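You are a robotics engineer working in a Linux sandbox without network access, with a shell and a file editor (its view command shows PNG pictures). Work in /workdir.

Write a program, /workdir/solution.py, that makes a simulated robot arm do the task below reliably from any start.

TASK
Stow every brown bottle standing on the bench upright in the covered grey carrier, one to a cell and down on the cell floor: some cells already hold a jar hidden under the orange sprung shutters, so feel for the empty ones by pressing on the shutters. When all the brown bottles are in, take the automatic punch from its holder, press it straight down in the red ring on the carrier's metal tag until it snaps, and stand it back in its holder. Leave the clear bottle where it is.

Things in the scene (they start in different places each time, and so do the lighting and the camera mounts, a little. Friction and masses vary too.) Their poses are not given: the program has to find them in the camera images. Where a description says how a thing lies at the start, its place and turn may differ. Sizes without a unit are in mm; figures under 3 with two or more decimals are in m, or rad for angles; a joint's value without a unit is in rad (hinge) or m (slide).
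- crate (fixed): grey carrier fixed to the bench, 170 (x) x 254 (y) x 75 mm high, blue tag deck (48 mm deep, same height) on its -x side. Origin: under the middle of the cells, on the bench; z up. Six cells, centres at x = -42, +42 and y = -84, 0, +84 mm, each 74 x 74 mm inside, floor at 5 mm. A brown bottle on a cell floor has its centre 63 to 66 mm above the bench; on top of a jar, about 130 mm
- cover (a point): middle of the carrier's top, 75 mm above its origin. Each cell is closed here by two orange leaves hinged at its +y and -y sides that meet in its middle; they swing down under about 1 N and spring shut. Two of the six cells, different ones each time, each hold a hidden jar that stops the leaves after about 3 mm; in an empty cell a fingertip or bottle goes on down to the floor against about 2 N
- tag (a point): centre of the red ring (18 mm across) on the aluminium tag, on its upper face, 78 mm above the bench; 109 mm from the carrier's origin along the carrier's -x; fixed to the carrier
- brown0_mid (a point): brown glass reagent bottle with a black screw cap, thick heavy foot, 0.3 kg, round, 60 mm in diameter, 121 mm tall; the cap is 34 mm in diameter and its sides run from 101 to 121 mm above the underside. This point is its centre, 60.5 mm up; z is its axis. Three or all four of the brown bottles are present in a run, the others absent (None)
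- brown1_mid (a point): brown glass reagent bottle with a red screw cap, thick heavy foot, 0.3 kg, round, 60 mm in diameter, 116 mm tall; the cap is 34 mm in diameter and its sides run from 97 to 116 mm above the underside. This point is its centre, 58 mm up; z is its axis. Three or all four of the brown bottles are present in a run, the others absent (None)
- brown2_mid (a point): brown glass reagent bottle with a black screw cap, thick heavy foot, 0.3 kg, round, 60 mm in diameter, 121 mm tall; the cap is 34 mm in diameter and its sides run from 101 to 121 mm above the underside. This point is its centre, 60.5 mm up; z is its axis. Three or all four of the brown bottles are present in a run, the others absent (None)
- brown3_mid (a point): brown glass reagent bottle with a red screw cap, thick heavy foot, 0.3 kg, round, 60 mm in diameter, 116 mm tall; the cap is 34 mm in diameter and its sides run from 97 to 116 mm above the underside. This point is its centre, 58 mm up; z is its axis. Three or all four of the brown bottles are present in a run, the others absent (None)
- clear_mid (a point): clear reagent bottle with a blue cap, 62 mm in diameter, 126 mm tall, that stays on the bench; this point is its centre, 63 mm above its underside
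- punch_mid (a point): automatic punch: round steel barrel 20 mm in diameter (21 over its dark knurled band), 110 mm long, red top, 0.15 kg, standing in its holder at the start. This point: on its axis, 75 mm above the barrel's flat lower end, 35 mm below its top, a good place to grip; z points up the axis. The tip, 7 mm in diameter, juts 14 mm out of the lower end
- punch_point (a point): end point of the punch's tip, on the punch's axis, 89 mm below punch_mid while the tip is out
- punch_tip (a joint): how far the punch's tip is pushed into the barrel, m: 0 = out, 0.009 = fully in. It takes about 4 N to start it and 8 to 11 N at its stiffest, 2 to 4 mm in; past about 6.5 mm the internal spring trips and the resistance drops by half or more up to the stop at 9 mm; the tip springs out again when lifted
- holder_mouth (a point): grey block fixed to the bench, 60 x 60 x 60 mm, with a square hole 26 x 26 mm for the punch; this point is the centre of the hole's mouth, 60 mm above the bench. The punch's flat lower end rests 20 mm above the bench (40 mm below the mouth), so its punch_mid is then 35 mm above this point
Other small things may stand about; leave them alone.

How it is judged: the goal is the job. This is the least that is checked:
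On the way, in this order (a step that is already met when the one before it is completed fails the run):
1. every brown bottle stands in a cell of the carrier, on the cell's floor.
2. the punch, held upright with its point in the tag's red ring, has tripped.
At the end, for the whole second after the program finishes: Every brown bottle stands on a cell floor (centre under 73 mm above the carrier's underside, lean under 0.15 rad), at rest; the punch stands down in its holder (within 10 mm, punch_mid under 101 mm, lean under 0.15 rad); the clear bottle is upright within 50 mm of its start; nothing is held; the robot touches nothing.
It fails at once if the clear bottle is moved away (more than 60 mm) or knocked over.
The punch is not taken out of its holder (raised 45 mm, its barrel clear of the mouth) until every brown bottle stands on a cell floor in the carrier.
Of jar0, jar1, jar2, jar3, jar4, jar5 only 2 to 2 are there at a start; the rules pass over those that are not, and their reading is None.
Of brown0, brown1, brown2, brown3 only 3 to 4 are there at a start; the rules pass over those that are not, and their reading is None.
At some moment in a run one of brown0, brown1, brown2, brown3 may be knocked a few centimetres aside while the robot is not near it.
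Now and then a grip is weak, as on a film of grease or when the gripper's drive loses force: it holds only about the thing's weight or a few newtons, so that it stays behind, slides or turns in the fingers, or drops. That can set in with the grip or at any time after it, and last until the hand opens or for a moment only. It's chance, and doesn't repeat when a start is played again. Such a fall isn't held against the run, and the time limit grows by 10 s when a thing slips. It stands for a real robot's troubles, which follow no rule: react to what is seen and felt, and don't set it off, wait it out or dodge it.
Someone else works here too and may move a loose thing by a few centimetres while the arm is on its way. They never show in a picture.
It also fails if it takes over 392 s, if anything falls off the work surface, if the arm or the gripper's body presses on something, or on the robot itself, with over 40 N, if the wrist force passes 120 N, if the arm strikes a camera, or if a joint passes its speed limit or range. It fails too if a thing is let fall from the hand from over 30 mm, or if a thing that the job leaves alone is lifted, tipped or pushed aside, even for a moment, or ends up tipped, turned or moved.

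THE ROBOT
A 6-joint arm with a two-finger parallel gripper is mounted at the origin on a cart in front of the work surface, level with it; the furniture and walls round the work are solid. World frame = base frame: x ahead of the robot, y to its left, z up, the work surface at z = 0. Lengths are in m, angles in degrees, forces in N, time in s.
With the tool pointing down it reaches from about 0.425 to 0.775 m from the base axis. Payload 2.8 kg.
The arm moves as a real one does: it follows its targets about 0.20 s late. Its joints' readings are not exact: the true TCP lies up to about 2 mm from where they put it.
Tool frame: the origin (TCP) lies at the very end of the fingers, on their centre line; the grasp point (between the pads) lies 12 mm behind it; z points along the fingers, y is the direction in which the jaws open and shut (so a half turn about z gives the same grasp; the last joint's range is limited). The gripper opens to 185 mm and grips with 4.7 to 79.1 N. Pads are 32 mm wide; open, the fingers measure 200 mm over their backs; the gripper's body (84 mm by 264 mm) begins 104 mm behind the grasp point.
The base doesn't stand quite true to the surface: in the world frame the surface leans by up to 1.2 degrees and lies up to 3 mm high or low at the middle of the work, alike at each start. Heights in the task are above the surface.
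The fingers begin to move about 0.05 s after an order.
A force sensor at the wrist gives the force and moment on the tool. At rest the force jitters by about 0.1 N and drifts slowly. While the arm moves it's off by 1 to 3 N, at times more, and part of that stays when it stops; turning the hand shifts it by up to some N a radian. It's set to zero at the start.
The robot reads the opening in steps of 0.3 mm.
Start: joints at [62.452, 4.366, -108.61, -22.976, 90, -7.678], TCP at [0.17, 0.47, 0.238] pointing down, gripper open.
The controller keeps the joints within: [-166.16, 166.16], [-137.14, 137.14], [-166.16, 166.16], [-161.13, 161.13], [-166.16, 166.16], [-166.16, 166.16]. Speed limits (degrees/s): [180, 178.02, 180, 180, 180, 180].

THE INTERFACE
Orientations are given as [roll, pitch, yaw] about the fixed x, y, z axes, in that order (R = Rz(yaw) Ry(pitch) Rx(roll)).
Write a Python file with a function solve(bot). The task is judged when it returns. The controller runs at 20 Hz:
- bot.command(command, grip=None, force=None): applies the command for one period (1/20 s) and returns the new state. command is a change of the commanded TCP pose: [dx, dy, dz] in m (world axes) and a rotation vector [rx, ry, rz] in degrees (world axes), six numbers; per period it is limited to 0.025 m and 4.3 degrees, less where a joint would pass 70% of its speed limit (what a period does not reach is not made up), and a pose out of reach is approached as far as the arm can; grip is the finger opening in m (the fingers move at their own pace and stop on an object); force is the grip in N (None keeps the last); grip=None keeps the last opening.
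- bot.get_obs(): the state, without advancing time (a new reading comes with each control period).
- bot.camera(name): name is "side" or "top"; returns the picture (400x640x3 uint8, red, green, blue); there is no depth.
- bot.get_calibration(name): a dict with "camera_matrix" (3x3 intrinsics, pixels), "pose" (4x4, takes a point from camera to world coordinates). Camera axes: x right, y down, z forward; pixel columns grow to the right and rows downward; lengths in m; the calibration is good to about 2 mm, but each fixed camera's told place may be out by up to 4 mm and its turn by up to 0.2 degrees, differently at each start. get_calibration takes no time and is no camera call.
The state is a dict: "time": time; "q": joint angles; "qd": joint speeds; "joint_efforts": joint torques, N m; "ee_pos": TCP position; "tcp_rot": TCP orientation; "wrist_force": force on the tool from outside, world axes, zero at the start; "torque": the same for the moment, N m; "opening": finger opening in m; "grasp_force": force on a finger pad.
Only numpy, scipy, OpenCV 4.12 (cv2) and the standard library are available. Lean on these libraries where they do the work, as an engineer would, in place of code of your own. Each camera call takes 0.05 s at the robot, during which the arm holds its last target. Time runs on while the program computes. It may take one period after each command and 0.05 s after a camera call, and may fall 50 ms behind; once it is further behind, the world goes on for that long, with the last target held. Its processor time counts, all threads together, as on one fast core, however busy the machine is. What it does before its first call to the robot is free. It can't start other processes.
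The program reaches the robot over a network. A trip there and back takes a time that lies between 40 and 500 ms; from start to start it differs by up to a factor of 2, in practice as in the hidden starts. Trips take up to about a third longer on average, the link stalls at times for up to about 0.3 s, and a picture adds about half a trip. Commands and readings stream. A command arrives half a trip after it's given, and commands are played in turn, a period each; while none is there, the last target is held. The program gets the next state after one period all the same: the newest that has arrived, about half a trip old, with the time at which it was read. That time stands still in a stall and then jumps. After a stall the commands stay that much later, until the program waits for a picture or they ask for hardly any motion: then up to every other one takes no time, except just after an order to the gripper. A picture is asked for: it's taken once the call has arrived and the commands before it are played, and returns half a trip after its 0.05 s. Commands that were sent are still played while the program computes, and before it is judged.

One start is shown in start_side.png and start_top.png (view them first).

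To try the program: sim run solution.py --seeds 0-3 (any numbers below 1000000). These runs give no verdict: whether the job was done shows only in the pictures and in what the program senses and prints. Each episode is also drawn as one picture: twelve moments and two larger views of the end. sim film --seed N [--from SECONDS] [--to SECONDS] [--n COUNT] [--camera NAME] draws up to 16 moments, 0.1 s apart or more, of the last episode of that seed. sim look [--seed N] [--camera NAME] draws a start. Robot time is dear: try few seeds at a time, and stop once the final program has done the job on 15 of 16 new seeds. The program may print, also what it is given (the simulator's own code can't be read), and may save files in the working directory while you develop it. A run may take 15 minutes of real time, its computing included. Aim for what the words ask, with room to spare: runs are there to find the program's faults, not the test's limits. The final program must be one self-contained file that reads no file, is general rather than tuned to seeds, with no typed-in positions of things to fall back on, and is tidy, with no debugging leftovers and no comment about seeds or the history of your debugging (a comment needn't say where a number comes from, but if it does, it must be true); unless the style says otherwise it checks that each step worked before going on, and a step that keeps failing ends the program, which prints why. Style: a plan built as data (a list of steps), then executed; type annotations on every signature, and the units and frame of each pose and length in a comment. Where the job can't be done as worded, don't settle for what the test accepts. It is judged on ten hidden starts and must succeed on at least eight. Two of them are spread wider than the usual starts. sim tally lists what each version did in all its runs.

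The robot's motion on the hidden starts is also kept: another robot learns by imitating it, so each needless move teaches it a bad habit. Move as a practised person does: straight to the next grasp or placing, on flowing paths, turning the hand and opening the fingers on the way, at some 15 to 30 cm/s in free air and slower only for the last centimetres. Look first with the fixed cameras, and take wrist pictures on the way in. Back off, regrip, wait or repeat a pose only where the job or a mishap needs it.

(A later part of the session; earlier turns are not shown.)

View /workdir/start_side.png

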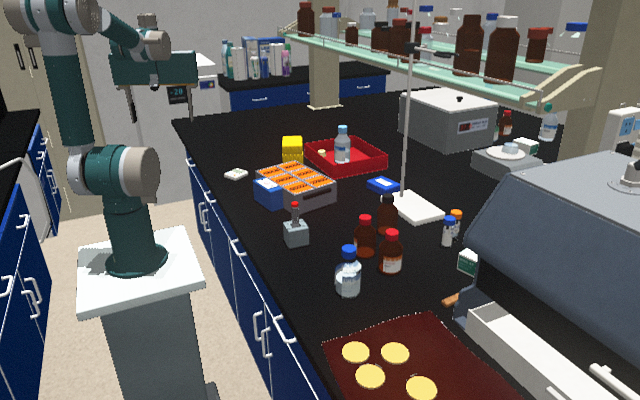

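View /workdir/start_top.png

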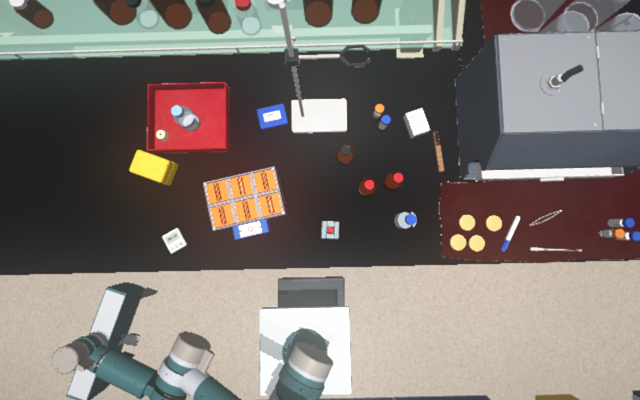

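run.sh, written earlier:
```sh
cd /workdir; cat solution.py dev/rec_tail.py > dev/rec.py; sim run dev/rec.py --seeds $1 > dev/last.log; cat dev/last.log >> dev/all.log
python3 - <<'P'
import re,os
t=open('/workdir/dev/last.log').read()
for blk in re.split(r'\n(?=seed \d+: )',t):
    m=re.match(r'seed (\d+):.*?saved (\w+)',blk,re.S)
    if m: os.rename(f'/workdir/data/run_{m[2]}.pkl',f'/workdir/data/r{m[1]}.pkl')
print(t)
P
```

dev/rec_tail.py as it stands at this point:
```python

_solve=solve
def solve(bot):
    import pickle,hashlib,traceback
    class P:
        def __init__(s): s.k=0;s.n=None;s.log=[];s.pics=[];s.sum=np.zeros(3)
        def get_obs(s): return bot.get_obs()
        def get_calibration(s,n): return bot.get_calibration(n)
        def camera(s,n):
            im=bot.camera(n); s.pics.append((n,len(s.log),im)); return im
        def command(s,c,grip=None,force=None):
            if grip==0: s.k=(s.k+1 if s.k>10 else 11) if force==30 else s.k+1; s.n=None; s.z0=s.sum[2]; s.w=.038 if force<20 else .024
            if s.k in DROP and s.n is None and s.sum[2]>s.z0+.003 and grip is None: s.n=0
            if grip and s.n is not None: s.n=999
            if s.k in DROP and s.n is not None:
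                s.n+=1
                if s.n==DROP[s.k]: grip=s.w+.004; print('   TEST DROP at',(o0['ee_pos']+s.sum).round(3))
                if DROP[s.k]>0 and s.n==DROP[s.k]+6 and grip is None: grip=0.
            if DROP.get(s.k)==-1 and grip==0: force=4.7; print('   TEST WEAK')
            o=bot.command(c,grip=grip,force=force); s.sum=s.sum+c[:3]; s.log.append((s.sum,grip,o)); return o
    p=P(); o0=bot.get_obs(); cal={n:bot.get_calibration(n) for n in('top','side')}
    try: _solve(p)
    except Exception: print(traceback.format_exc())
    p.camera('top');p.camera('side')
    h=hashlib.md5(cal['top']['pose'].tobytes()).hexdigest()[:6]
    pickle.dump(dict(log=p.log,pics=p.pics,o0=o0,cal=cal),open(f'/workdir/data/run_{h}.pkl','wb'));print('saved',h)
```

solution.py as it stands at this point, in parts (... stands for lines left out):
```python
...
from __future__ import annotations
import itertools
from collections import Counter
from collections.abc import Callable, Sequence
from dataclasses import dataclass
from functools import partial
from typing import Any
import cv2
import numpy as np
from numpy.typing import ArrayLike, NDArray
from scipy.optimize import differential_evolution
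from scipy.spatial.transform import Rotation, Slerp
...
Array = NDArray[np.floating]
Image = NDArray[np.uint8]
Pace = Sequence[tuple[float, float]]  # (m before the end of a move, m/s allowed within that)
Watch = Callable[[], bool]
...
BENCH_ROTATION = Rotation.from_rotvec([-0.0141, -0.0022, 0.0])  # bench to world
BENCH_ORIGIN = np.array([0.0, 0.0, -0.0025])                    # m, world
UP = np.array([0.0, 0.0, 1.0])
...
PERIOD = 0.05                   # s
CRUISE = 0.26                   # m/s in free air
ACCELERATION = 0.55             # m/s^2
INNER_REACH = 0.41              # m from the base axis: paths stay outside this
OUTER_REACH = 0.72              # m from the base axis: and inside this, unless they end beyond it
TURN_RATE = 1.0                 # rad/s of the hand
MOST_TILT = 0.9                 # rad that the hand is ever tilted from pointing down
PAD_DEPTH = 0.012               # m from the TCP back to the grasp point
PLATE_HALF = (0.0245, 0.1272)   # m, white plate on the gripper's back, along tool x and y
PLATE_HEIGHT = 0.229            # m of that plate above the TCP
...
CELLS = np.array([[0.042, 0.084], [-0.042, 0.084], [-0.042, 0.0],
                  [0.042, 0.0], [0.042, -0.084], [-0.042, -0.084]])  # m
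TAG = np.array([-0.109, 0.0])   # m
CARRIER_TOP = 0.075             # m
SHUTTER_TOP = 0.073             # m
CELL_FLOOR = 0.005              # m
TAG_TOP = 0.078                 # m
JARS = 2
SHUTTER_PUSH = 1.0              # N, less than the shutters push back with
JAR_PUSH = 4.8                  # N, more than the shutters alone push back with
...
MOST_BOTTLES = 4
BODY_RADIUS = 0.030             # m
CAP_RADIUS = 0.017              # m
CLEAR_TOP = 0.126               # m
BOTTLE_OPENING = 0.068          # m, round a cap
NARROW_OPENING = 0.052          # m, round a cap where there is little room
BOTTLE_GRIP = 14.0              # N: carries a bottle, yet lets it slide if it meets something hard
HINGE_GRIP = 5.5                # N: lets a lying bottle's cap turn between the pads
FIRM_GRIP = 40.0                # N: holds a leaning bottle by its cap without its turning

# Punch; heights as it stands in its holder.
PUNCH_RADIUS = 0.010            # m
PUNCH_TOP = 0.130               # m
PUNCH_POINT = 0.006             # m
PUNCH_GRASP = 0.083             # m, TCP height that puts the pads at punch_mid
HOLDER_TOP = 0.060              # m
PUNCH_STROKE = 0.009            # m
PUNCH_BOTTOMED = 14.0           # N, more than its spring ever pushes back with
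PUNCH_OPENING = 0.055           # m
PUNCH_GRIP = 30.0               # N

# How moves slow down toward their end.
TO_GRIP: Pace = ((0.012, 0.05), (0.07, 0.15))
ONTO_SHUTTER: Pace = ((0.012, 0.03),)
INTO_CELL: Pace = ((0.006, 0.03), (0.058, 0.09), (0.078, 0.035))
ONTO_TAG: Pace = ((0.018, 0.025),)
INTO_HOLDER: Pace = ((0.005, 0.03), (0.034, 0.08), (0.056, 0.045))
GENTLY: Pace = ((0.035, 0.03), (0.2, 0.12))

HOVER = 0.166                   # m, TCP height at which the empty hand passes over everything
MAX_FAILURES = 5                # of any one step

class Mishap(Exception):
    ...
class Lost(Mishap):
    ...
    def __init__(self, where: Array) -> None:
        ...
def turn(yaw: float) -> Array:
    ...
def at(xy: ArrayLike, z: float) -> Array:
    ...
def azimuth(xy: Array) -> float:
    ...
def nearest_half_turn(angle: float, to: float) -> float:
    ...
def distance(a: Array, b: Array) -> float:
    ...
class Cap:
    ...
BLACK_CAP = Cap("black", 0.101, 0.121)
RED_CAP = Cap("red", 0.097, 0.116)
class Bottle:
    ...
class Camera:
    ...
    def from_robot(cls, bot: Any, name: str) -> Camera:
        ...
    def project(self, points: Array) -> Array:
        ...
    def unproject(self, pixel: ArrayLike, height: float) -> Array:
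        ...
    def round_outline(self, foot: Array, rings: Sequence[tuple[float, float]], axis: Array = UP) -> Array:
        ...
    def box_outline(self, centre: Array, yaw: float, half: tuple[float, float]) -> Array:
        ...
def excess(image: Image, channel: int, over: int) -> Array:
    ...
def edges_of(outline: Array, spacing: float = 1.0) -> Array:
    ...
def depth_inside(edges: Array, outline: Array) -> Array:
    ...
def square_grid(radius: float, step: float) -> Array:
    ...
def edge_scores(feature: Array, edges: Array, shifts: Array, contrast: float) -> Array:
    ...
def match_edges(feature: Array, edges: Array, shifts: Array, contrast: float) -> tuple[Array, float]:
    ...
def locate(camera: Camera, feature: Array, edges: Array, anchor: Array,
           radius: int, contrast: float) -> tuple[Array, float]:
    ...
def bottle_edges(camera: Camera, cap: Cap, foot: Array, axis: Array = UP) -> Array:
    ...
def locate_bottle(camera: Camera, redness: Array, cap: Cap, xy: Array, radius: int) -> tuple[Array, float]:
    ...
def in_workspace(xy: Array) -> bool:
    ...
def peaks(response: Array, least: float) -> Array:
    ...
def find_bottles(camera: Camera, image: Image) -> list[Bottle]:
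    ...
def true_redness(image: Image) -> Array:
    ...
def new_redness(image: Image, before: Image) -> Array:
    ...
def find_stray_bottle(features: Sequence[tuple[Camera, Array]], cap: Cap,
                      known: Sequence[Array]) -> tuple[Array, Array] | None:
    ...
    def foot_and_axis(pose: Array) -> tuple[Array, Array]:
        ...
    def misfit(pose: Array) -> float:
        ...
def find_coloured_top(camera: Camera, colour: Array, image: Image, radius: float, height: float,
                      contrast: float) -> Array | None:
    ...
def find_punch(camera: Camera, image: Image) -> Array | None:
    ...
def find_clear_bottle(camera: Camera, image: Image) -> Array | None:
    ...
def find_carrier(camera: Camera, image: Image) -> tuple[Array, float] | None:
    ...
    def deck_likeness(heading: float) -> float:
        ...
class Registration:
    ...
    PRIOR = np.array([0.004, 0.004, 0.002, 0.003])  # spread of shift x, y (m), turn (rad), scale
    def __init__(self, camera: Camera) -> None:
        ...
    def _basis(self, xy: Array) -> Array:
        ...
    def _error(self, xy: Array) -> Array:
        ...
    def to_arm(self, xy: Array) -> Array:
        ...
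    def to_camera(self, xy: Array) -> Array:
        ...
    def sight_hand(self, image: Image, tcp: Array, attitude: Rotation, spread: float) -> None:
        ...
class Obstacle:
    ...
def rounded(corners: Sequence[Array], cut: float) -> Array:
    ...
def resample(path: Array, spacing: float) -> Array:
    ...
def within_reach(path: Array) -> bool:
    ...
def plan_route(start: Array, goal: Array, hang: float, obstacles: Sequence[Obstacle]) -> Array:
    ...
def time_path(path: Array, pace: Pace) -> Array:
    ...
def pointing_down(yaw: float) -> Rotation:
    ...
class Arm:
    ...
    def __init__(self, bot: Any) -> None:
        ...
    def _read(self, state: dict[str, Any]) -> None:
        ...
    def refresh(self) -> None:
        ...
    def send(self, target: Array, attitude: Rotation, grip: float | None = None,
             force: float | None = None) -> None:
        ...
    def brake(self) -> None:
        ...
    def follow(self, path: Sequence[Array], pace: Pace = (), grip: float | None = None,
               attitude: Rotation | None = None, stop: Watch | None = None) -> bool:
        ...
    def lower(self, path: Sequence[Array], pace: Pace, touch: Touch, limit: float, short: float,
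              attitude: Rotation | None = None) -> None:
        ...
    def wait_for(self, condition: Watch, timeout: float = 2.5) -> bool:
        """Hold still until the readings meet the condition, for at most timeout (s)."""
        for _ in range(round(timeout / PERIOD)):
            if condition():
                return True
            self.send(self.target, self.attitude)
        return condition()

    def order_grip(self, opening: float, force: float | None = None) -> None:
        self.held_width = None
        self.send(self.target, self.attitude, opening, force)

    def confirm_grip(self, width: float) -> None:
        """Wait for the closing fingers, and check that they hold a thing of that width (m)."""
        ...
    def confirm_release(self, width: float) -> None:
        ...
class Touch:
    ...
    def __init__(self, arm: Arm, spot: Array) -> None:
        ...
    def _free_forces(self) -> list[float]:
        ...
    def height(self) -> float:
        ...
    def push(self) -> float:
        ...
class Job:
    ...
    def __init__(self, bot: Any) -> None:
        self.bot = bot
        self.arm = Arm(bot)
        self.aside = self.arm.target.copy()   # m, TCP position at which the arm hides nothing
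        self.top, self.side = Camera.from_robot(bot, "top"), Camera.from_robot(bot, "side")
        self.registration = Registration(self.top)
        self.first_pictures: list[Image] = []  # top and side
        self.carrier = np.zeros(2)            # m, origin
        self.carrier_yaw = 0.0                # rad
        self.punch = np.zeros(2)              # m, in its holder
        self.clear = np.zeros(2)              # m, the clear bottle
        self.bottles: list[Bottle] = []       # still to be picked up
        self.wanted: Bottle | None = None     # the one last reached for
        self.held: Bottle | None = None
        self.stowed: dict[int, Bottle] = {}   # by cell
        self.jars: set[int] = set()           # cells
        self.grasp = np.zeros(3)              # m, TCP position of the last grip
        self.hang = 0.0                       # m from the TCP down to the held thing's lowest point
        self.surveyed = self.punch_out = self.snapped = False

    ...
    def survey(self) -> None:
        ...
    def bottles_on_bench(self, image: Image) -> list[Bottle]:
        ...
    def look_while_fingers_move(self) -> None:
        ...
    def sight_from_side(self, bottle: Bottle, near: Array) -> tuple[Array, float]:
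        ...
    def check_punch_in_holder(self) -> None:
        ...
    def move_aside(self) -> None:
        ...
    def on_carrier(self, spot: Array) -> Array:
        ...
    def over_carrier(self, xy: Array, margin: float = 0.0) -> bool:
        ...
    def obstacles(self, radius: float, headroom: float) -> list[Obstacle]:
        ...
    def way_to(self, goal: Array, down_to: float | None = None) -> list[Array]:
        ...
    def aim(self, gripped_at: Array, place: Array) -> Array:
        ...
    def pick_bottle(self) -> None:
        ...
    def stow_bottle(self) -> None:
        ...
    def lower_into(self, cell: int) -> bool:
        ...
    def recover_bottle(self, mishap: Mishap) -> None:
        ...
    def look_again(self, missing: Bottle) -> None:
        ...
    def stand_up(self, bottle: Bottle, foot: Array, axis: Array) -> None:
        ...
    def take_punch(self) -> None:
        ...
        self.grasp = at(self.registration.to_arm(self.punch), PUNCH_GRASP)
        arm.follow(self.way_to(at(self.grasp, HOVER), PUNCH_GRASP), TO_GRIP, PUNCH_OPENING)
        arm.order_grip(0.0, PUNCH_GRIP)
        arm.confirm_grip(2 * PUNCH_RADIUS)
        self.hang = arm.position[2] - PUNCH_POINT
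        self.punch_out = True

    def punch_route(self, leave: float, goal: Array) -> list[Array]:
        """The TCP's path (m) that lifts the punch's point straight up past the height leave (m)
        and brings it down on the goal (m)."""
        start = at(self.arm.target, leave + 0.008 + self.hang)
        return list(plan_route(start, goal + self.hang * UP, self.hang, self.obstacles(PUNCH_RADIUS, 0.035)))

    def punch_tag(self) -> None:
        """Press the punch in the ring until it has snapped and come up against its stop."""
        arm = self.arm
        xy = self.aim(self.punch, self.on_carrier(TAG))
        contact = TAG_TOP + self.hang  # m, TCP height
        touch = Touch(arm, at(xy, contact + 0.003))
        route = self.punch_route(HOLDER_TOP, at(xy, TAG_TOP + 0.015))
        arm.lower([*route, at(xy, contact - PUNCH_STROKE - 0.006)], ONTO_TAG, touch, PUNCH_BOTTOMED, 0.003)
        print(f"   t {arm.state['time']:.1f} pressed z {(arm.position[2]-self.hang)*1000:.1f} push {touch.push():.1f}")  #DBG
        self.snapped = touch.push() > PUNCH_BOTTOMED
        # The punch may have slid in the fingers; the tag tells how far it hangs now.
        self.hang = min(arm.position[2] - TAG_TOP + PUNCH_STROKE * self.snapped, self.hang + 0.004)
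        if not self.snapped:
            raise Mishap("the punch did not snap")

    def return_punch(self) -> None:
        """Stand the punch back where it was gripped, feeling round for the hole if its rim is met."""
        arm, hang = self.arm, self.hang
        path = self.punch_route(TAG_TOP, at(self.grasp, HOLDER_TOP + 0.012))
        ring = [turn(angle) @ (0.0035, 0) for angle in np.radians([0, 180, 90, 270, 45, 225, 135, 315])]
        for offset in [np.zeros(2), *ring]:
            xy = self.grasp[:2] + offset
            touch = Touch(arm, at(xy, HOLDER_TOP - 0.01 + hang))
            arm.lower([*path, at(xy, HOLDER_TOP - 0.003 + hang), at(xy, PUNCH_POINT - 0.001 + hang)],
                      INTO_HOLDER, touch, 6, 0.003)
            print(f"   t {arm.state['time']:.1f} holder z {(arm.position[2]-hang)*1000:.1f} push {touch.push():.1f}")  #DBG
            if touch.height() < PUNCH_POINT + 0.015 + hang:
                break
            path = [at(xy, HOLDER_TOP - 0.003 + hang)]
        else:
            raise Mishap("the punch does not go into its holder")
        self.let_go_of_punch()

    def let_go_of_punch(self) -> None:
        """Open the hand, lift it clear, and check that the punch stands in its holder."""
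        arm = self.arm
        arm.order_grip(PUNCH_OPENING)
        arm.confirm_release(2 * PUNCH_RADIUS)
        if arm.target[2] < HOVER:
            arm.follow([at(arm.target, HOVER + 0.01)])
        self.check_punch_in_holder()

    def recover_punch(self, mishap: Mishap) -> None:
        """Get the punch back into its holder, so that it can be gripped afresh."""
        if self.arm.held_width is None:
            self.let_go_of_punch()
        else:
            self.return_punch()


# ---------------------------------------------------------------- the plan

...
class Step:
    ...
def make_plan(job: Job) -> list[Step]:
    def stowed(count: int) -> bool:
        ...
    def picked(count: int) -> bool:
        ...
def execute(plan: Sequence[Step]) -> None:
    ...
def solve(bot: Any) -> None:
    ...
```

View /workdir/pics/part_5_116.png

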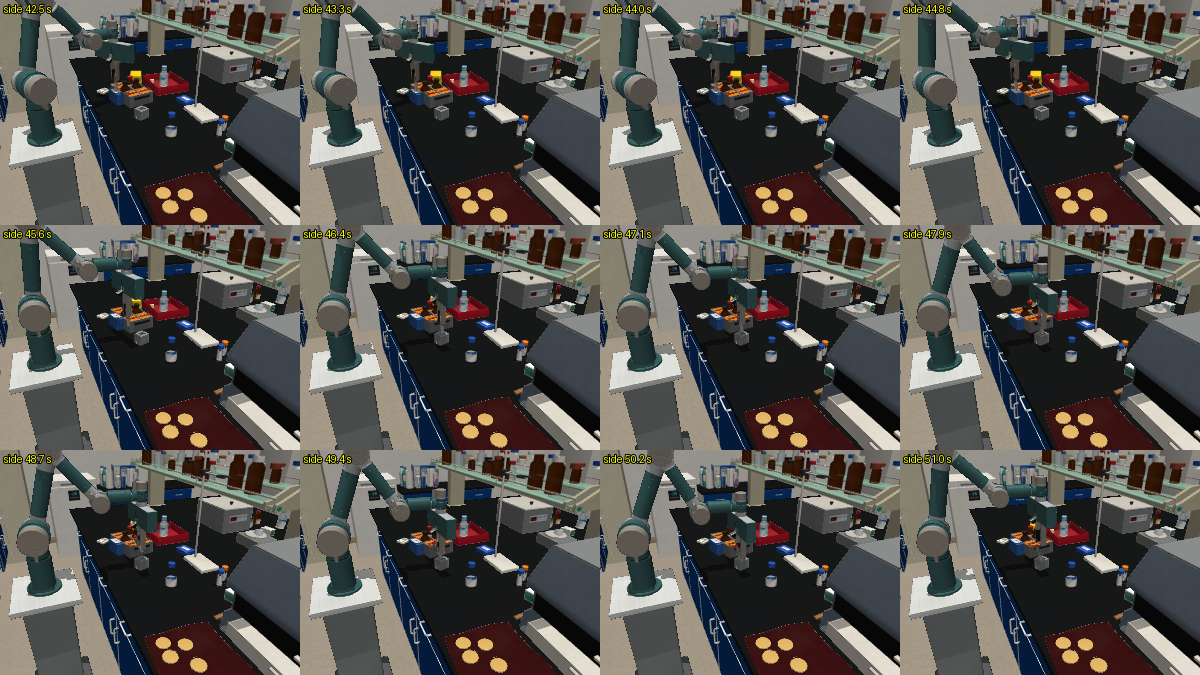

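```bash
cd /workdir; python3 - <<'E'
exec(open('/workdir/dev/ed.py').read())
between("    def punch_route","    def let_go_of_punch",'''    def punch_route(self, leave: float, goal: Array) -> list[Array]:
        """The TCP's path (m) that lifts the punch's point straight up from the height leave (m)
        and brings it over the goal (m), with room for the punch to slide down in the fingers."""
        raised = (PUNCH_HEADROOM + self.hang) * UP
        return list(plan_route(at(self.arm.target, leave) + raised, goal + raised, self.hang,
                               self.obstacles(PUNCH_RADIUS, PUNCH_HEADROOM - 0.002)))

    def punch_tag(self) -> None:
        """Press the punch in the ring until it has snapped and come up against its stop."""
        arm = self.arm
        xy = self.aim(self.punch, self.on_carrier(TAG))
        bottom = TAG_TOP - PUNCH_STROKE + self.hang  # m, TCP height
        touch = Touch(arm, at(xy, TAG_TOP + PUNCH_HEADROOM - 0.005 + self.hang))
        route = self.punch_route(HOLDER_TOP, at(xy, TAG_TOP))
        arm.lower([*route, at(xy, bottom - 0.006)], ONTO_TAG, touch, PUNCH_BOTTOMED, 0.006)
        self.snapped = arm.wait_for(lambda: touch.push() > PUNCH_BOTTOMED, 0.8)
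        print(f"   t {arm.state['time']:.1f} pressed z {(arm.position[2]-self.hang)*1000:.1f} push {touch.push():.1f}")  #DBG
        self.punch_slid = not self.snapped or abs(arm.position[2] - bottom) > 0.004
        if self.punch_slid:
            arm.settle()
            self.hang = arm.position[2] - TAG_TOP + PUNCH_STROKE  # or less, if its tip is not right in
        if not self.snapped:
            raise Mishap("the punch slid in the fingers instead of snapping")

    def return_punch(self) -> None:
        """Stand the punch back where it was gripped.  If it has slid it may have turned in the
        fingers too, so the hole is then felt for with short, light presses."""
        arm = self.arm
        rim = HOLDER_TOP - PUNCH_TIP + self.hang  # m, TCP height at which the barrel meets the holder
        depth = PUNCH_STROKE + 0.005              # m past that to feel
        path = self.punch_route(TAG_TOP, at(self.grasp, HOLDER_TOP))
        for offset in HOLE_SEARCH:
            xy = self.grasp[:2] + turn(azimuth(self.grasp)) @ offset
            path.append(at(xy, rim + 0.01))
            touch, limit = Touch(arm, at(xy, rim + 0.004)), 2.5 if self.punch_slid else 6.0
            if self.punch_slid:
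                arm.lower([*path, at(xy, rim - depth)], GENTLY, touch, limit, 0.002)
                path = []
            if touch.push() < limit:
                seat = max(rim - HOLE_DEPTH - 0.002, HOLDER_TOP + 0.004)
                arm.lower([*path, at(xy, seat)], INTO_HOLDER, touch, limit, 0.003)
                print(f"   t {arm.state['time']:.1f} holder z {(arm.position[2]-rim)*1000:.1f} push {touch.push():.1f}")  #DBG
                if touch.height() < max(rim - 0.025, seat + 0.004):
                    self.let_go_of_punch()
                    return
            arm.settle()
            print(f"   t {arm.state['time']:.1f} blocked z {(arm.position[2]-rim)*1000:.1f} push {touch.push():.1f}")  #DBG
            rim, depth, self.punch_slid = arm.position[2], 0.005, True
            self.hang = rim - HOLDER_TOP + PUNCH_TIP
            path = [at(xy, rim + 0.01)]
        raise Mishap("the punch does not go into its holder")

''')
rep('''    def order_grip(self''','''    def settle(self) -> None:
        """Hold still for as long as the readings can lag the commands."""
        self.wait_for(lambda: False, 1.0)

    def order_grip(self''')
rep("self.surveyed = self.punch_out = self.snapped = False","self.surveyed = self.punch_out = self.punch_slid = self.snapped = False")
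rep("PUNCH_STROKE = ","PUNCH_TIP = 0.014               # m that the tip juts out of the barrel\nPUNCH_STROKE = ")
rep("PUNCH_OPENING = ","HOLE_DEPTH = 0.040              # m\nPUNCH_HEADROOM = 0.038          # m kept under the point while it is carried\nPUNCH_OPENING = ")
rep("PUNCH_GRIP = 30.0               # N\n","""PUNCH_GRIP = 25.0               # N
# Where the hole is felt for: m along and across the pads from where the punch was gripped.
HOLE_SEARCH = ((0, 0), (-0.004, 0), (0.004, 0), (-0.008, 0), (0.008, 0), (0, 0.0035), (0, -0.0035))
""")
rep("ONTO_TAG: Pace = ((0.018, 0.025),)","ONTO_TAG: Pace = ((0.018, 0.025), (0.05, 0.06))")
rep("(0.058, 0.09), (0.078, 0.035))","(0.058, 0.07), (0.078, 0.035))")
save()
s=open('/workdir/dev/rec_tail.py').read()
s=s.replace("force==30","force==25")
s=s.replace("            o=bot.command(c,grip=grip,force=force);","""            if DROP.get(s.k)==-2 and grip==0: force=4.7; s.t=0; print('   TEST WEAKER')
            if DROP.get(s.k)==-2 and getattr(s,'t',99)<99:
                s.t+=1
                if s.t==14 and grip is None: grip=.0195
            o=bot.command(c,grip=grip,force=force);""")
open('/workdir/dev/rec_tail.py','w').write(s)
E
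grep -n "PUNCH_GRIP\|HOLE_" solution.py | head; for p in "109 11:1" "116 11:-1" "124 1:80,11:-2"; do bash dev/run.sh $p | grep -v "hand \|drawn\|saved\|1 run\|probe\| side "; done
```

```text
80:HOLE_DEPTH = 0.040              # m
83:PUNCH_GRIP = 25.0               # N
85:HOLE_SEARCH = ((0, 0), (-0.004, 0), (0.004, 0), (-0.008, 0), (0.008, 0), (0, 0.0035), (0, -0.0035))
998:        arm.order_grip(0.0, PUNCH_GRIP)
1034:        for offset in HOLE_SEARCH:
1042:                seat = max(rim - HOLE_DEPTH - 0.002, HOLDER_TOP + 0.004)
seed 109: ran (52.34 s, 0.58 s of it while the program computed)
  peaks (forces smoothed over 0.04 s; joint_speed as a share of its limit): {'wrist_N': 22.11, 'joint_speed': 0.26}
  printed:
    carrier [0.522 0.227] -4 punch [ 0.539 -0.186] clear [ 0.411 -0.333] [('red', [0.403, -0.143]), ('red', [0.57, -0.02]), ('black', [0.496, -0.359])]
       t 8.5 jar in cell 0
       t 12.0 cell 1 floor z 6.7 push 0.0
       t 21.6 cell 2 floor z 6.9 push 0.1
       t 32.6 cell 3 floor z 6.9 push 0.5
       TEST DROP at [ 0.541 -0.181  0.09 ]
    Could not punch the tag: it slipped out of the fingers near [ 0.54  -0.182  0.14 ].
       punch seen 0.86
       t 44.6 pressed z 68.3 push 15.8
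       t 48.9 holder z -39.2 push 0.2
       punch seen 0.86
    The bottles are stowed, the tag is punched and the punch is back in its holder.

seed 116: ran (65.75 s, 0.63 s of it while the program computed)
  peaks (forces smoothed over 0.04 s; joint_speed as a share of its limit): {'wrist_N': 20.87, 'joint_speed': 0.25}; upsets: ['brown1 knocked at 50.4 s']
  printed:
    carrier [0.544 0.292] 11 punch [0.507 0.016] clear [ 0.577 -0.205] [('red', [0.511, -0.127]), ('black', [0.47, -0.242]), ('black', [0.603, -0.376])]
       t 10.9 cell 0 floor z 6.4 push 0.6
       t 20.2 jar in cell 1
       t 23.6 cell 2 floor z 6.4 push -0.2
       t 35.3 cell 3 floor z 5.9 push 0.6
       TEST WEAK
       t 43.5 pressed z 66.1 push 11.4
    Could not punch the tag: the punch slid in the fingers instead of snapping.
       t 49.4 blocked z -10.5 push 11.5
       t 51.9 holder z -38.3 push 8.1
       punch seen 0.88
       t 58.7 pressed z 68.1 push 16.0
       t 62.4 holder z -39.4 push 0.3
       punch seen 0.88
    The bottles are stowed, the tag is punched and the punch is back in its holder.

seed 124: ran (76.81 s, 7.42 s of it while the program computed)
  peaks (forces smoothed over 0.04 s; joint_speed as a share of its limit): {'wrist_N': 31.91, 'joint_speed': 0.27}; upsets: ['brown3 knocked at 27.4 s']
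  printed:
    carrier [0.571 0.185] 6 punch [ 0.47  -0.107] clear [ 0.646 -0.062] [('red', [0.483, -0.381]), ('red', [0.689, -0.149]), ('black', [0.401, -0.313])]
       TEST DROP at [0.6   0.275 0.153]
    Could not stow bottle 1: it slipped out of the fingers near [0.6   0.274 0.136].
       stray -0.6 [ 2.27716e+02  1.88319e+02  6.50000e-02  1.12000e-01 -1.80000e-02]
       t 32.6 cell 1 floor z 6.1 push 1.1
       t 41.8 jar in cell 2
       t 43.5 jar in cell 3
       t 46.4 cell 4 floor z 6.8 push 0.3
       TEST WEAKER
       t 54.4 pressed z 66.0 push 11.8
    Could not punch the tag: the punch slid in the fingers instead of snapping.
       t 60.4 blocked z -11.5 push 12.0
       t 62.7 holder z -34.8 push 2.7
       punch seen 0.8
       t 69.6 pressed z 72.6 push 16.1
       t 73.3 holder z -36.1 push 19.4
       punch seen 0.82
    The bottles are stowed, the tag is punched and the punch is back in its holder.
```

```bash
cd /workdir && cp solution.py dev/solution_dbg.py && grep -n '#DBG' solution.py; wc -l solution.py; sed -n 1,420p solution.py
```

```bash
cd /workdir && sed -n 420,780p solution.py
```

```bash
cd /workdir && sed -n 780,1130p solution.py; sim tally
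```

```text
347:    print("   stray", round(fit.fun, 2), fit.x.round(3))  #DBG
450:        print(f"   hand {tcp.round(3)} err {((seen - plate[:2]) * 1000).round(1)} pred {(self._error(plate)*1000).round(1)} score {score:.2f}")  #DBG
722:        print("carrier", self.carrier.round(3), round(np.degrees(self.carrier_yaw)), "punch", self.punch.round(3), "clear", self.clear.round(3), [(b.cap.colour, b.xy.round(3).tolist()) for b in self.bottles])  #DBG
742:                    print("   top: moved", old.xy.round(3), new.xy.round(3))  #DBG
769:        print("   punch seen", round(score, 2))  #DBG
835:        print(f"   t {arm.state['time']:.1f} side {bottle.cap.colour} {bottle.xy.round(3)} {((seen - bottle.xy) * 1000).round(1)} {score:.2f}")  #DBG
869:            print(f"   t {self.arm.state['time']:.1f} jar in cell {cell}")  #DBG
889:                print(f"   probe z {(arm.position[2]-hang)*1000:.1f} push {touch.push():.1f}")  #DBG
895:        print(f"   t {arm.state['time']:.1f} cell {cell} floor z {(arm.position[2]-hang)*1000:.1f} push {touch.push():.1f}")  #DBG
911:            print("   lost, side", seen.round(3), round(score, 2))  #DBG
986:        print(f"   t {arm.state['time']:.1f} set down {(touch.height() - place[2]) * 1000:.1f} push {touch.push():.1f}")  #DBG
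1019:        print(f"   t {arm.state['time']:.1f} pressed z {(arm.position[2]-self.hang)*1000:.1f} push {touch.push():.1f}")  #DBG
1044:                print(f"   t {arm.state['time']:.1f} holder z {(arm.position[2]-rim)*1000:.1f} push {touch.push():.1f}")  #DBG
1049:            print(f"   t {arm.state['time']:.1f} blocked z {(arm.position[2]-rim)*1000:.1f} push {touch.push():.1f}")  #DBG
1119 solution.py
"""Stow the brown bottles in the carrier's empty cells, then punch the carrier's tag.

Units are m, rad, N and s unless a comment says otherwise.  Every position, pose
and force is in the BENCH frame unless a comment says "world" or "px" (picture
coordinates).  The bench frame is the world frame tipped to lie on the bench:
x ahead of the robot, y to its left, z the height above the bench.
"""
from __future__ import annotations

import itertools
from collections import Counter
from collections.abc import Callable, Sequence
from dataclasses import dataclass
from functools import partial
from typing import Any

import cv2
import numpy as np
from numpy.typing import ArrayLike, NDArray
from scipy.optimize import differential_evolution
from scipy.spatial.transform import Rotation, Slerp

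cv2.setNumThreads(1)

Array = NDArray[np.floating]
Image = NDArray[np.uint8]
Pace = Sequence[tuple[float, float]]  # (m before the end of a move, m/s allowed within that)
Watch = Callable[[], bool]

# The bench's lean under the base is the same at each start; it was measured by touch.
BENCH_ROTATION = Rotation.from_rotvec([-0.0141, -0.0022, 0.0])  # bench to world
BENCH_ORIGIN = np.array([0.0, 0.0, -0.0025])                    # m, world
UP = np.array([0.0, 0.0, 1.0])

# Robot.
PERIOD = 0.05                   # s
CRUISE = 0.26                   # m/s in free air
ACCELERATION = 0.55             # m/s^2
INNER_REACH = 0.41              # m from the base axis: paths stay outside this
OUTER_REACH = 0.72              # m from the base axis: and inside this, unless they end beyond it
TURN_RATE = 1.0                 # rad/s of the hand
MOST_TILT = 0.9                 # rad that the hand is ever tilted from pointing down
PAD_DEPTH = 0.012               # m from the TCP back to the grasp point
PLATE_HALF = (0.0245, 0.1272)   # m, white plate on the gripper's back, along tool x and y
PLATE_HEIGHT = 0.229            # m of that plate above the TCP

# Carrier; x and y in the carrier's frame.  The cells are in the order they are tried:
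# each is next to the one before, and those furthest from the bottles come first.
CELLS = np.array([[0.042, 0.084], [-0.042, 0.084], [-0.042, 0.0],
                  [0.042, 0.0], [0.042, -0.084], [-0.042, -0.084]])  # m
TAG = np.array([-0.109, 0.0])   # m
CARRIER_TOP = 0.075             # m
SHUTTER_TOP = 0.073             # m
CELL_FLOOR = 0.005              # m
TAG_TOP = 0.078                 # m
JARS = 2
SHUTTER_PUSH = 1.0              # N, less than the shutters push back with
JAR_PUSH = 4.8                  # N, more than the shutters alone push back with

# Bottles.
MOST_BOTTLES = 4
BODY_RADIUS = 0.030             # m
CAP_RADIUS = 0.017              # m
CLEAR_TOP = 0.126               # m
BOTTLE_OPENING = 0.068          # m, round a cap
NARROW_OPENING = 0.052          # m, round a cap where there is little room
BOTTLE_GRIP = 14.0              # N: carries a bottle, yet lets it slide if it meets something hard
HINGE_GRIP = 5.5                # N: lets a lying bottle's cap turn between the pads
FIRM_GRIP = 40.0                # N: holds a leaning bottle by its cap without its turning

# Punch; heights as it stands in its holder.
PUNCH_RADIUS = 0.010            # m
PUNCH_TOP = 0.130               # m
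PUNCH_POINT = 0.006             # m
PUNCH_GRASP = 0.083             # m, TCP height that puts the pads at punch_mid
HOLDER_TOP = 0.060              # m
PUNCH_TIP = 0.014               # m that the tip juts out of the barrel
PUNCH_STROKE = 0.009            # m
PUNCH_BOTTOMED = 14.0           # N, more than its spring ever pushes back with
HOLE_DEPTH = 0.040              # m
PUNCH_HEADROOM = 0.038          # m kept under the point while it is carried
PUNCH_OPENING = 0.055           # m
PUNCH_GRIP = 25.0               # N
# Where the hole is felt for: m along and across the pads from where the punch was gripped.
HOLE_SEARCH = ((0, 0), (-0.004, 0), (0.004, 0), (-0.008, 0), (0.008, 0), (0, 0.0035), (0, -0.0035))

# How moves slow down toward their end.
TO_GRIP: Pace = ((0.012, 0.05), (0.07, 0.15))
ONTO_SHUTTER: Pace = ((0.012, 0.03),)
INTO_CELL: Pace = ((0.006, 0.03), (0.058, 0.07), (0.078, 0.035))
ONTO_TAG: Pace = ((0.018, 0.025), (0.05, 0.06))
INTO_HOLDER: Pace = ((0.005, 0.03), (0.034, 0.08), (0.056, 0.045))
GENTLY: Pace = ((0.035, 0.03), (0.2, 0.12))

HOVER = 0.166                   # m, TCP height at which the empty hand passes over everything
MAX_FAILURES = 5                # of any one step


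class Mishap(Exception):
    """A step did not work; the message says what was seen or felt."""


class Lost(Mishap):
    """The held thing is no longer between the fingers."""

    def __init__(self, where: Array) -> None:
        super().__init__(f"it slipped out of the fingers near {where.round(3)}")
        self.where = where  # m, TCP position


def turn(yaw: float) -> Array:
    """2x2 rotation by yaw (rad) about z."""
    return np.array([[np.cos(yaw), -np.sin(yaw)], [np.sin(yaw), np.cos(yaw)]])


def at(xy: ArrayLike, z: float) -> Array:
    """The point at height z (m) over xy (m)."""
    return np.array([xy[0], xy[1], z])


def azimuth(xy: Array) -> float:
    """The direction (rad) of a vector about z."""
    return float(np.arctan2(xy[1], xy[0]))


def nearest_half_turn(angle: float, to: float) -> float:
    """The angle (rad), give or take half turns, that is nearest to another."""
    return to + (angle - to + np.pi / 2) % np.pi - np.pi / 2


def distance(a: Array, b: Array) -> float:
    """Horizontal distance (m) between two points."""
    return float(np.linalg.norm(a[:2] - b[:2]))


# ---------------------------------------------------------------- vision

@dataclass(frozen=True)
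class Cap:
    """The cap that tells the two sorts of brown bottle apart."""
    colour: str
    low: float  # m above the bottle's underside
    top: float  # m above the bottle's underside


BLACK_CAP = Cap("black", 0.101, 0.121)
RED_CAP = Cap("red", 0.097, 0.116)


@dataclass(eq=False)
class Bottle:
    cap: Cap
    xy: Array  # m, as the top camera has it


@dataclass
class Camera:
    matrix: Array  # 3x3 intrinsics, px
    pose: Array    # 4x4, camera to bench, m

    @classmethod
    def from_robot(cls, bot: Any, name: str) -> Camera:
        calibration = bot.get_calibration(name)
        bench = np.eye(4)
        bench[:3, :3], bench[:3, 3] = BENCH_ROTATION.as_matrix(), BENCH_ORIGIN
        return cls(np.array(calibration["camera_matrix"], float),
                   np.linalg.solve(bench, calibration["pose"]))

    def project(self, points: Array) -> Array:
        """Points (m) to px."""
        rays = (points - self.pose[:3, 3]) @ self.pose[:3, :3] @ self.matrix.T
        return rays[..., :2] / rays[..., 2:]

    def unproject(self, pixel: ArrayLike, height: float) -> Array:
        """The xy (m) at which a pixel's ray is at the given height (m)."""
        ray = self.pose[:3, :3] @ np.linalg.solve(self.matrix, [*pixel, 1.0])
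        return (self.pose[:3, 3] + ray * (height - self.pose[2, 3]) / ray[2])[:2]

    def round_outline(self, foot: Array, rings: Sequence[tuple[float, float]], axis: Array = UP) -> Array:
        """Outline (px) of a round thing made of rings: (length along its axis from its foot,
        radius), all in m."""
        angles = np.linspace(0, 2 * np.pi, 40, endpoint=False)
        circle = np.c_[np.cos(angles), np.sin(angles)] @ np.linalg.svd(axis[None])[2][1:]
        points = np.vstack([foot + length * axis + radius * circle for length, radius in rings])
        return cv2.convexHull(self.project(points).astype(np.float32))[:, 0]

    def box_outline(self, centre: Array, yaw: float, half: tuple[float, float]) -> Array:
        """Outline (px) of a level rectangle with the given half sides (m)."""
        corners = np.array([[1, 1], [-1, 1], [-1, -1], [1, -1]]) * half @ turn(yaw).T
        return self.project(centre + np.c_[corners, np.zeros(4)]).astype(np.float32)


def excess(image: Image, channel: int, over: int) -> Array:
    """One colour channel less another, which glare and shadow change little."""
    return image[..., channel].astype(np.float32) - image[..., over]


def edges_of(outline: Array, spacing: float = 1.0) -> Array:
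    """Rows of [u, v, outward normal] (px) spaced evenly round a convex outline."""
    sides = np.roll(outline, -1, axis=0) - outline
    lengths = np.linalg.norm(sides, axis=1)
    ends = np.cumsum(lengths)
    arcs = np.arange(spacing / 2, ends[-1], spacing)
    index = np.searchsorted(ends, arcs)
    tangents = sides[index] / lengths[index, None]
    points = outline[index] + tangents * (arcs - ends[index] + lengths[index])[:, None]
    normals = tangents[:, ::-1] * [1, -1]
    normals *= np.sign(np.sum(normals * (points - outline.mean(axis=0)), axis=1))[:, None]
    return np.hstack([points, normals])


def depth_inside(edges: Array, outline: Array) -> Array:
    """How far (px) each edge point lies inside a convex outline."""
    border = edges_of(outline)
    return np.min(np.sum(border[:, :2] * border[:, 2:], axis=1) - edges[:, :2] @ border[:, 2:].T, axis=1)


def square_grid(radius: float, step: float) -> Array:
    ticks = np.arange(-radius, radius + step / 2, step)
    return np.stack(np.meshgrid(ticks, ticks), axis=-1).reshape(-1, 2)


def edge_scores(feature: Array, edges: Array, shifts: Array, contrast: float) -> Array:
    """For each shift (px), how well the feature steps down across the edges, -1 to 1."""
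    points = (shifts[:, None] + edges[:, :2]).astype(np.float32)
    normals = edges[:, 2:].astype(np.float32)
    step = (cv2.remap(feature, points - normals, None, cv2.INTER_LINEAR)
            - cv2.remap(feature, points + normals, None, cv2.INTER_LINEAR)) / contrast
    return (step / np.sqrt(1 + step ** 2)).mean(axis=1)


def match_edges(feature: Array, edges: Array, shifts: Array, contrast: float) -> tuple[Array, float]:
    """The best of the shifts (px), refined to a fraction of a pixel, and its score."""
    best = shifts[np.argmax(edge_scores(feature, edges, shifts, contrast))]
    fine = best + square_grid(1.25, 0.25)
    scores = edge_scores(feature, edges, fine, contrast)
    weights = np.maximum(scores - scores.max() + 0.04 * abs(scores.max()), 1e-9)
    return weights @ fine / weights.sum(), float(scores.max())


def locate(camera: Camera, feature: Array, edges: Array, anchor: Array,
           radius: int, contrast: float) -> tuple[Array, float]:
    """Where (xy, m) the anchor point of a thing lies once its edges are slid up to
    radius (px) to fit the picture, and the fit's score."""
    shift, score = match_edges(feature, edges, square_grid(radius, 1), contrast)
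    return camera.unproject(camera.project(anchor) + shift, anchor[2]), score


def bottle_edges(camera: Camera, cap: Cap, foot: Array, axis: Array = UP) -> Array:
    """Edges (px) across which redness falls, for a bottle with its underside at foot (m)."""
    body = camera.round_outline(foot, [(0.004, 0.0295), (cap.low - 0.028, 0.0295),
                                       (cap.low - 0.018, 0.026), (cap.low - 0.009, CAP_RADIUS)], axis)
    lid = camera.round_outline(foot, [(cap.low, CAP_RADIUS), (cap.top, CAP_RADIUS)], axis)
    body_edges, lid_edges = edges_of(body, 1.5), edges_of(lid)
    if axis @ (camera.pose[:3, 3] - foot) < 0:  # the cap is behind the body
        return np.vstack([body_edges, lid_edges[(depth_inside(lid_edges, body) < -1) & (cap is RED_CAP)]])
    if cap is BLACK_CAP:  # it shows only as a hole in the brown
        lid_edges = lid_edges[depth_inside(lid_edges, body) > 1] * [1, 1, -1, -1]
    return np.vstack([body_edges[depth_inside(body_edges, lid) < -1.5], lid_edges])


def locate_bottle(camera: Camera, redness: Array, cap: Cap, xy: Array, radius: int) -> tuple[Array, float]:
    """The xy (m) of a bottle standing on the bench within radius (px) of a guess, and the
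    fit's score."""
    for reach in (radius, 1):
        xy, score = locate(camera, redness, bottle_edges(camera, cap, at(xy, 0)), at(xy, cap.low), reach, 20)
    return xy, score


def in_workspace(xy: Array) -> bool:
    return bool(xy[0] > 0.25 and 0.36 < np.linalg.norm(xy) < 0.82)


def peaks(response: Array, least: float) -> Array:
    """Local maxima (u, v in px) of a map that exceed the given level."""
    found = (response == cv2.dilate(response, np.ones((11, 11)))) & (response > least)
    return np.argwhere(found)[:, ::-1]


def find_bottles(camera: Camera, image: Image) -> list[Bottle]:
    """The brown bottles standing on the bench in a top picture, best match first."""
    redness = excess(image, 0, 1)
    brown = np.clip(cv2.morphologyEx(redness, cv2.MORPH_TOPHAT, np.ones((35, 35))) / 25, 0, 1)
    blobs = peaks(cv2.GaussianBlur(brown, (0, 0), 6) - cv2.GaussianBlur(brown, (0, 0), 12), 0.12)
    matches = []
    for pixel, cap in itertools.product(blobs, (RED_CAP, BLACK_CAP)):
        guess = camera.unproject(pixel, 0.04)
        if in_workspace(guess):
            xy, score = locate_bottle(camera, redness, cap, guess, 5)
            if score > 0.54:
                matches.append((score, Bottle(cap, xy)))
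    bottles: list[Bottle] = []
    for _, bottle in sorted(matches, key=lambda match: -match[0]):
        if all(distance(bottle.xy, other.xy) > 1.5 * BODY_RADIUS for other in bottles):
            bottles.append(bottle)
    return bottles


def true_redness(image: Image) -> Array:
    """Redness that leaves out the shutters' bright orange."""
    return np.maximum(np.minimum(excess(image, 0, 1), 3 * (125 - image[..., 1].astype(np.float32))), 0)


def new_redness(image: Image, before: Image) -> Array:
    """Redness where the picture has changed, with a white label counting as brown."""
    change = cv2.absdiff(cv2.blur(image, (3, 3)), cv2.blur(before, (3, 3))).max(axis=2)
    label = np.clip(image.min(axis=2) - np.maximum(before.min(axis=2).astype(np.float32) + 20, 130), 0, 40)
    return np.maximum(true_redness(image), label) * (change > 12)


def find_stray_bottle(features: Sequence[tuple[Camera, Array]], cap: Cap,
                      known: Sequence[Array]) -> tuple[Array, Array] | None:
    """The foot (m) and axis of a bottle that has fallen in any attitude, from the top and
    then the side camera's new redness.  known holds the other bottles' xy (m)."""
    top, top_feature = features[0]
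    mask = (top_feature > 18).astype(np.uint8)
    for xy in known:
        outline = top.round_outline(at(xy, 0), [(0, 0.036), (0.095, 0.036), (0.13, 0.022)])
        cv2.fillConvexPoly(mask, outline.round().astype(np.int32), 0)
    _, labels, stats, centres = cv2.connectedComponentsWithStats(cv2.morphologyEx(mask, cv2.MORPH_OPEN, np.ones((3, 3))))
    areas = [area * in_workspace(top.unproject(centre, 0.06)) for area, centre in zip(stats[1:, 4], centres[1:])]
    if max(areas, default=0) < 60:
        return None
    label = 1 + int(np.argmax(areas))
    patch = np.argwhere(labels == label)[::4, ::-1]

    def foot_and_axis(pose: Array) -> tuple[Array, Array]:
        """pose: its middle's place in the top picture (px) and height (m), and its tipping as
        a level rotation vector (rad)."""
        axis = Rotation.from_rotvec(at(pose[3:], 0)).apply(UP)
        return at(top.unproject(pose[:2], pose[2]), pose[2]) - axis * cap.top / 2, axis

    def misfit(pose: Array) -> float:
        foot, axis = foot_and_axis(pose)
        edges = [bottle_edges(camera, cap, foot, axis) for camera, _ in features]
        outlines = [edge_scores(feature, rows, np.zeros((1, 2)), 20)[0] for (_, feature), rows in zip(features, edges)]
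        uncovered = np.mean(depth_inside(patch, cv2.convexHull(edges[0][:, :2].astype(np.float32))[:, 0]) < -1)
        lid_redness = cv2.getRectSubPix(top_feature, (5, 5), tuple(top.project(foot + axis * (cap.top - 0.008)))).mean()
        wrong_colour = np.clip(1 - lid_redness / 100 if cap is RED_CAP else lid_redness / 30, 0, 1)
        return float(0.25 * wrong_colour + 0.5 * uncovered - np.mean(outlines))

    u, v = centres[label]
    fits = [differential_evolution(misfit, [(u - 9, u + 9), (v - 9, v + 9), (0.025, 0.14), *quadrant],
                                   strategy="currenttobest1bin", popsize=9, maxiter=50, tol=0.003, polish=False, rng=0)
            for quadrant in itertools.product([(-1.7, 0.2), (-0.2, 1.7)], repeat=2)]
    fit = min(fits, key=lambda fit: fit.fun)
    print("   stray", round(fit.fun, 2), fit.x.round(3))  #DBG
    return foot_and_axis(fit.x) if fit.fun < -0.35 else None


def find_coloured_top(camera: Camera, colour: Array, image: Image, radius: float, height: float,
                      contrast: float) -> Array | None:
    """The xy (m) of a coloured round top of the given radius and height (m) that has a
    pale thing all round it, as the punch has its holder and the blue cap its bottle."""
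    paleness = image.min(axis=2).astype(np.float32)
    sigma = 0.7 * radius * camera.matrix[0, 0] / (camera.pose[2, 3] - height)  # px
    blobs = cv2.GaussianBlur(colour, (0, 0), sigma) - cv2.GaussianBlur(colour, (0, 0), 2 * sigma)
    best_score, best = 0.5, None
    for pixel in peaks(blobs, 0.2 * contrast):
        guess = camera.unproject(pixel, height)
        if not in_workspace(guess):
            continue
        rim = camera.round_outline(at(guess, 0), [(0.05, 0.024)])
        if np.median(cv2.remap(paleness, rim[None], None, cv2.INTER_LINEAR)) < 80:
            continue
        outline = camera.round_outline(at(guess, 0), [(height - 0.012, radius), (height, radius)])
        xy, score = locate(camera, colour, edges_of(outline), at(guess, height), 2, contrast)
        if score > best_score:
            best_score, best = score, xy
    return best


def find_punch(camera: Camera, image: Image) -> Array | None:
    return find_coloured_top(camera, excess(image, 0, 1), image, PUNCH_RADIUS, PUNCH_TOP, 80)


def find_clear_bottle(camera: Camera, image: Image) -> Array | None:
    return find_coloured_top(camera, excess(image, 2, 0), image, CAP_RADIUS, CLEAR_TOP, 60)


def find_carrier(camera: Camera, image: Image) -> tuple[Array, float] | None:
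    """The carrier's origin (xy, m) and yaw (rad), from its six orange shutters."""
    orange = cv2.inRange(cv2.cvtColor(image, cv2.COLOR_RGB2HSV), (8, 90, 120), (32, 255, 255))
    pitch = 0.006  # m, of the plan view that is searched
    ground = np.stack(np.meshgrid(np.arange(0.2, 1.0, pitch), np.arange(-0.6, 0.6, pitch)), axis=-1)
    pixels = camera.project(np.dstack([ground, np.full(ground.shape[:2], CARRIER_TOP)])).astype(np.float32)
    plan_view = cv2.remap(orange, pixels, None, cv2.INTER_LINEAR)
    half = 26  # template's half width, in steps of the plan view
    spots = square_grid(half, 1).reshape(2 * half + 1, -1, 2) * pitch
    best = -1.0
    for heading in np.radians(np.arange(-90, 90, 4)):
        template = np.all(np.abs(spots @ turn(heading)) < (0.079, 0.121), axis=2).astype(np.uint8)
        _, score, _, (u, v) = cv2.minMaxLoc(cv2.matchTemplate(plan_view, template, cv2.TM_CCOEFF))
        if score > best:
            best, origin, yaw = score, ground[v + half, u + half], heading
    warmth = excess(image, 0, 2)
    for _ in range(2):
        cells = [at(xy, CARRIER_TOP) for xy in origin + CELLS @ turn(yaw).T]
        seen, scores = zip(*(locate(camera, warmth, edges_of(camera.box_outline(cell, yaw, (0.036, 0.036)), 2),
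                                    cell, 4, 100) for cell in cells))
        origin = np.mean(seen, axis=0)
        moments = CELLS.T @ (seen - origin)
        yaw = np.arctan2(moments[0, 1] - moments[1, 0], np.trace(moments))
    if min(scores) < 0.45:
        return None

    def deck_likeness(heading: float) -> float:
        """High if there is a white tag between two blue ends where the deck should be."""
        spots = origin + (TAG + [[0, -0.044], [0, -0.02], [0, 0.02], [0, 0.044]]) @ turn(heading).T
        pixels = camera.project(np.c_[spots, np.full(4, CARRIER_TOP)]).astype(np.float32)
        red, _, blue = cv2.remap(image, pixels[None], None, cv2.INTER_LINEAR)[0].T.astype(float)
        return float(min(blue) + min(red[1:3]) + min((blue - red)[[0, 3]]))

    return origin, float(max(yaw, yaw + np.pi, key=deck_likeness))


class Registration:
    """Maps positions between the top camera and the arm, which disagree by some mm.
    Each sighting of the gripper's white plate refines a small shift, turn and scale."""
    PRIOR = np.array([0.004, 0.004, 0.002, 0.003])  # spread of shift x, y (m), turn (rad), scale
```

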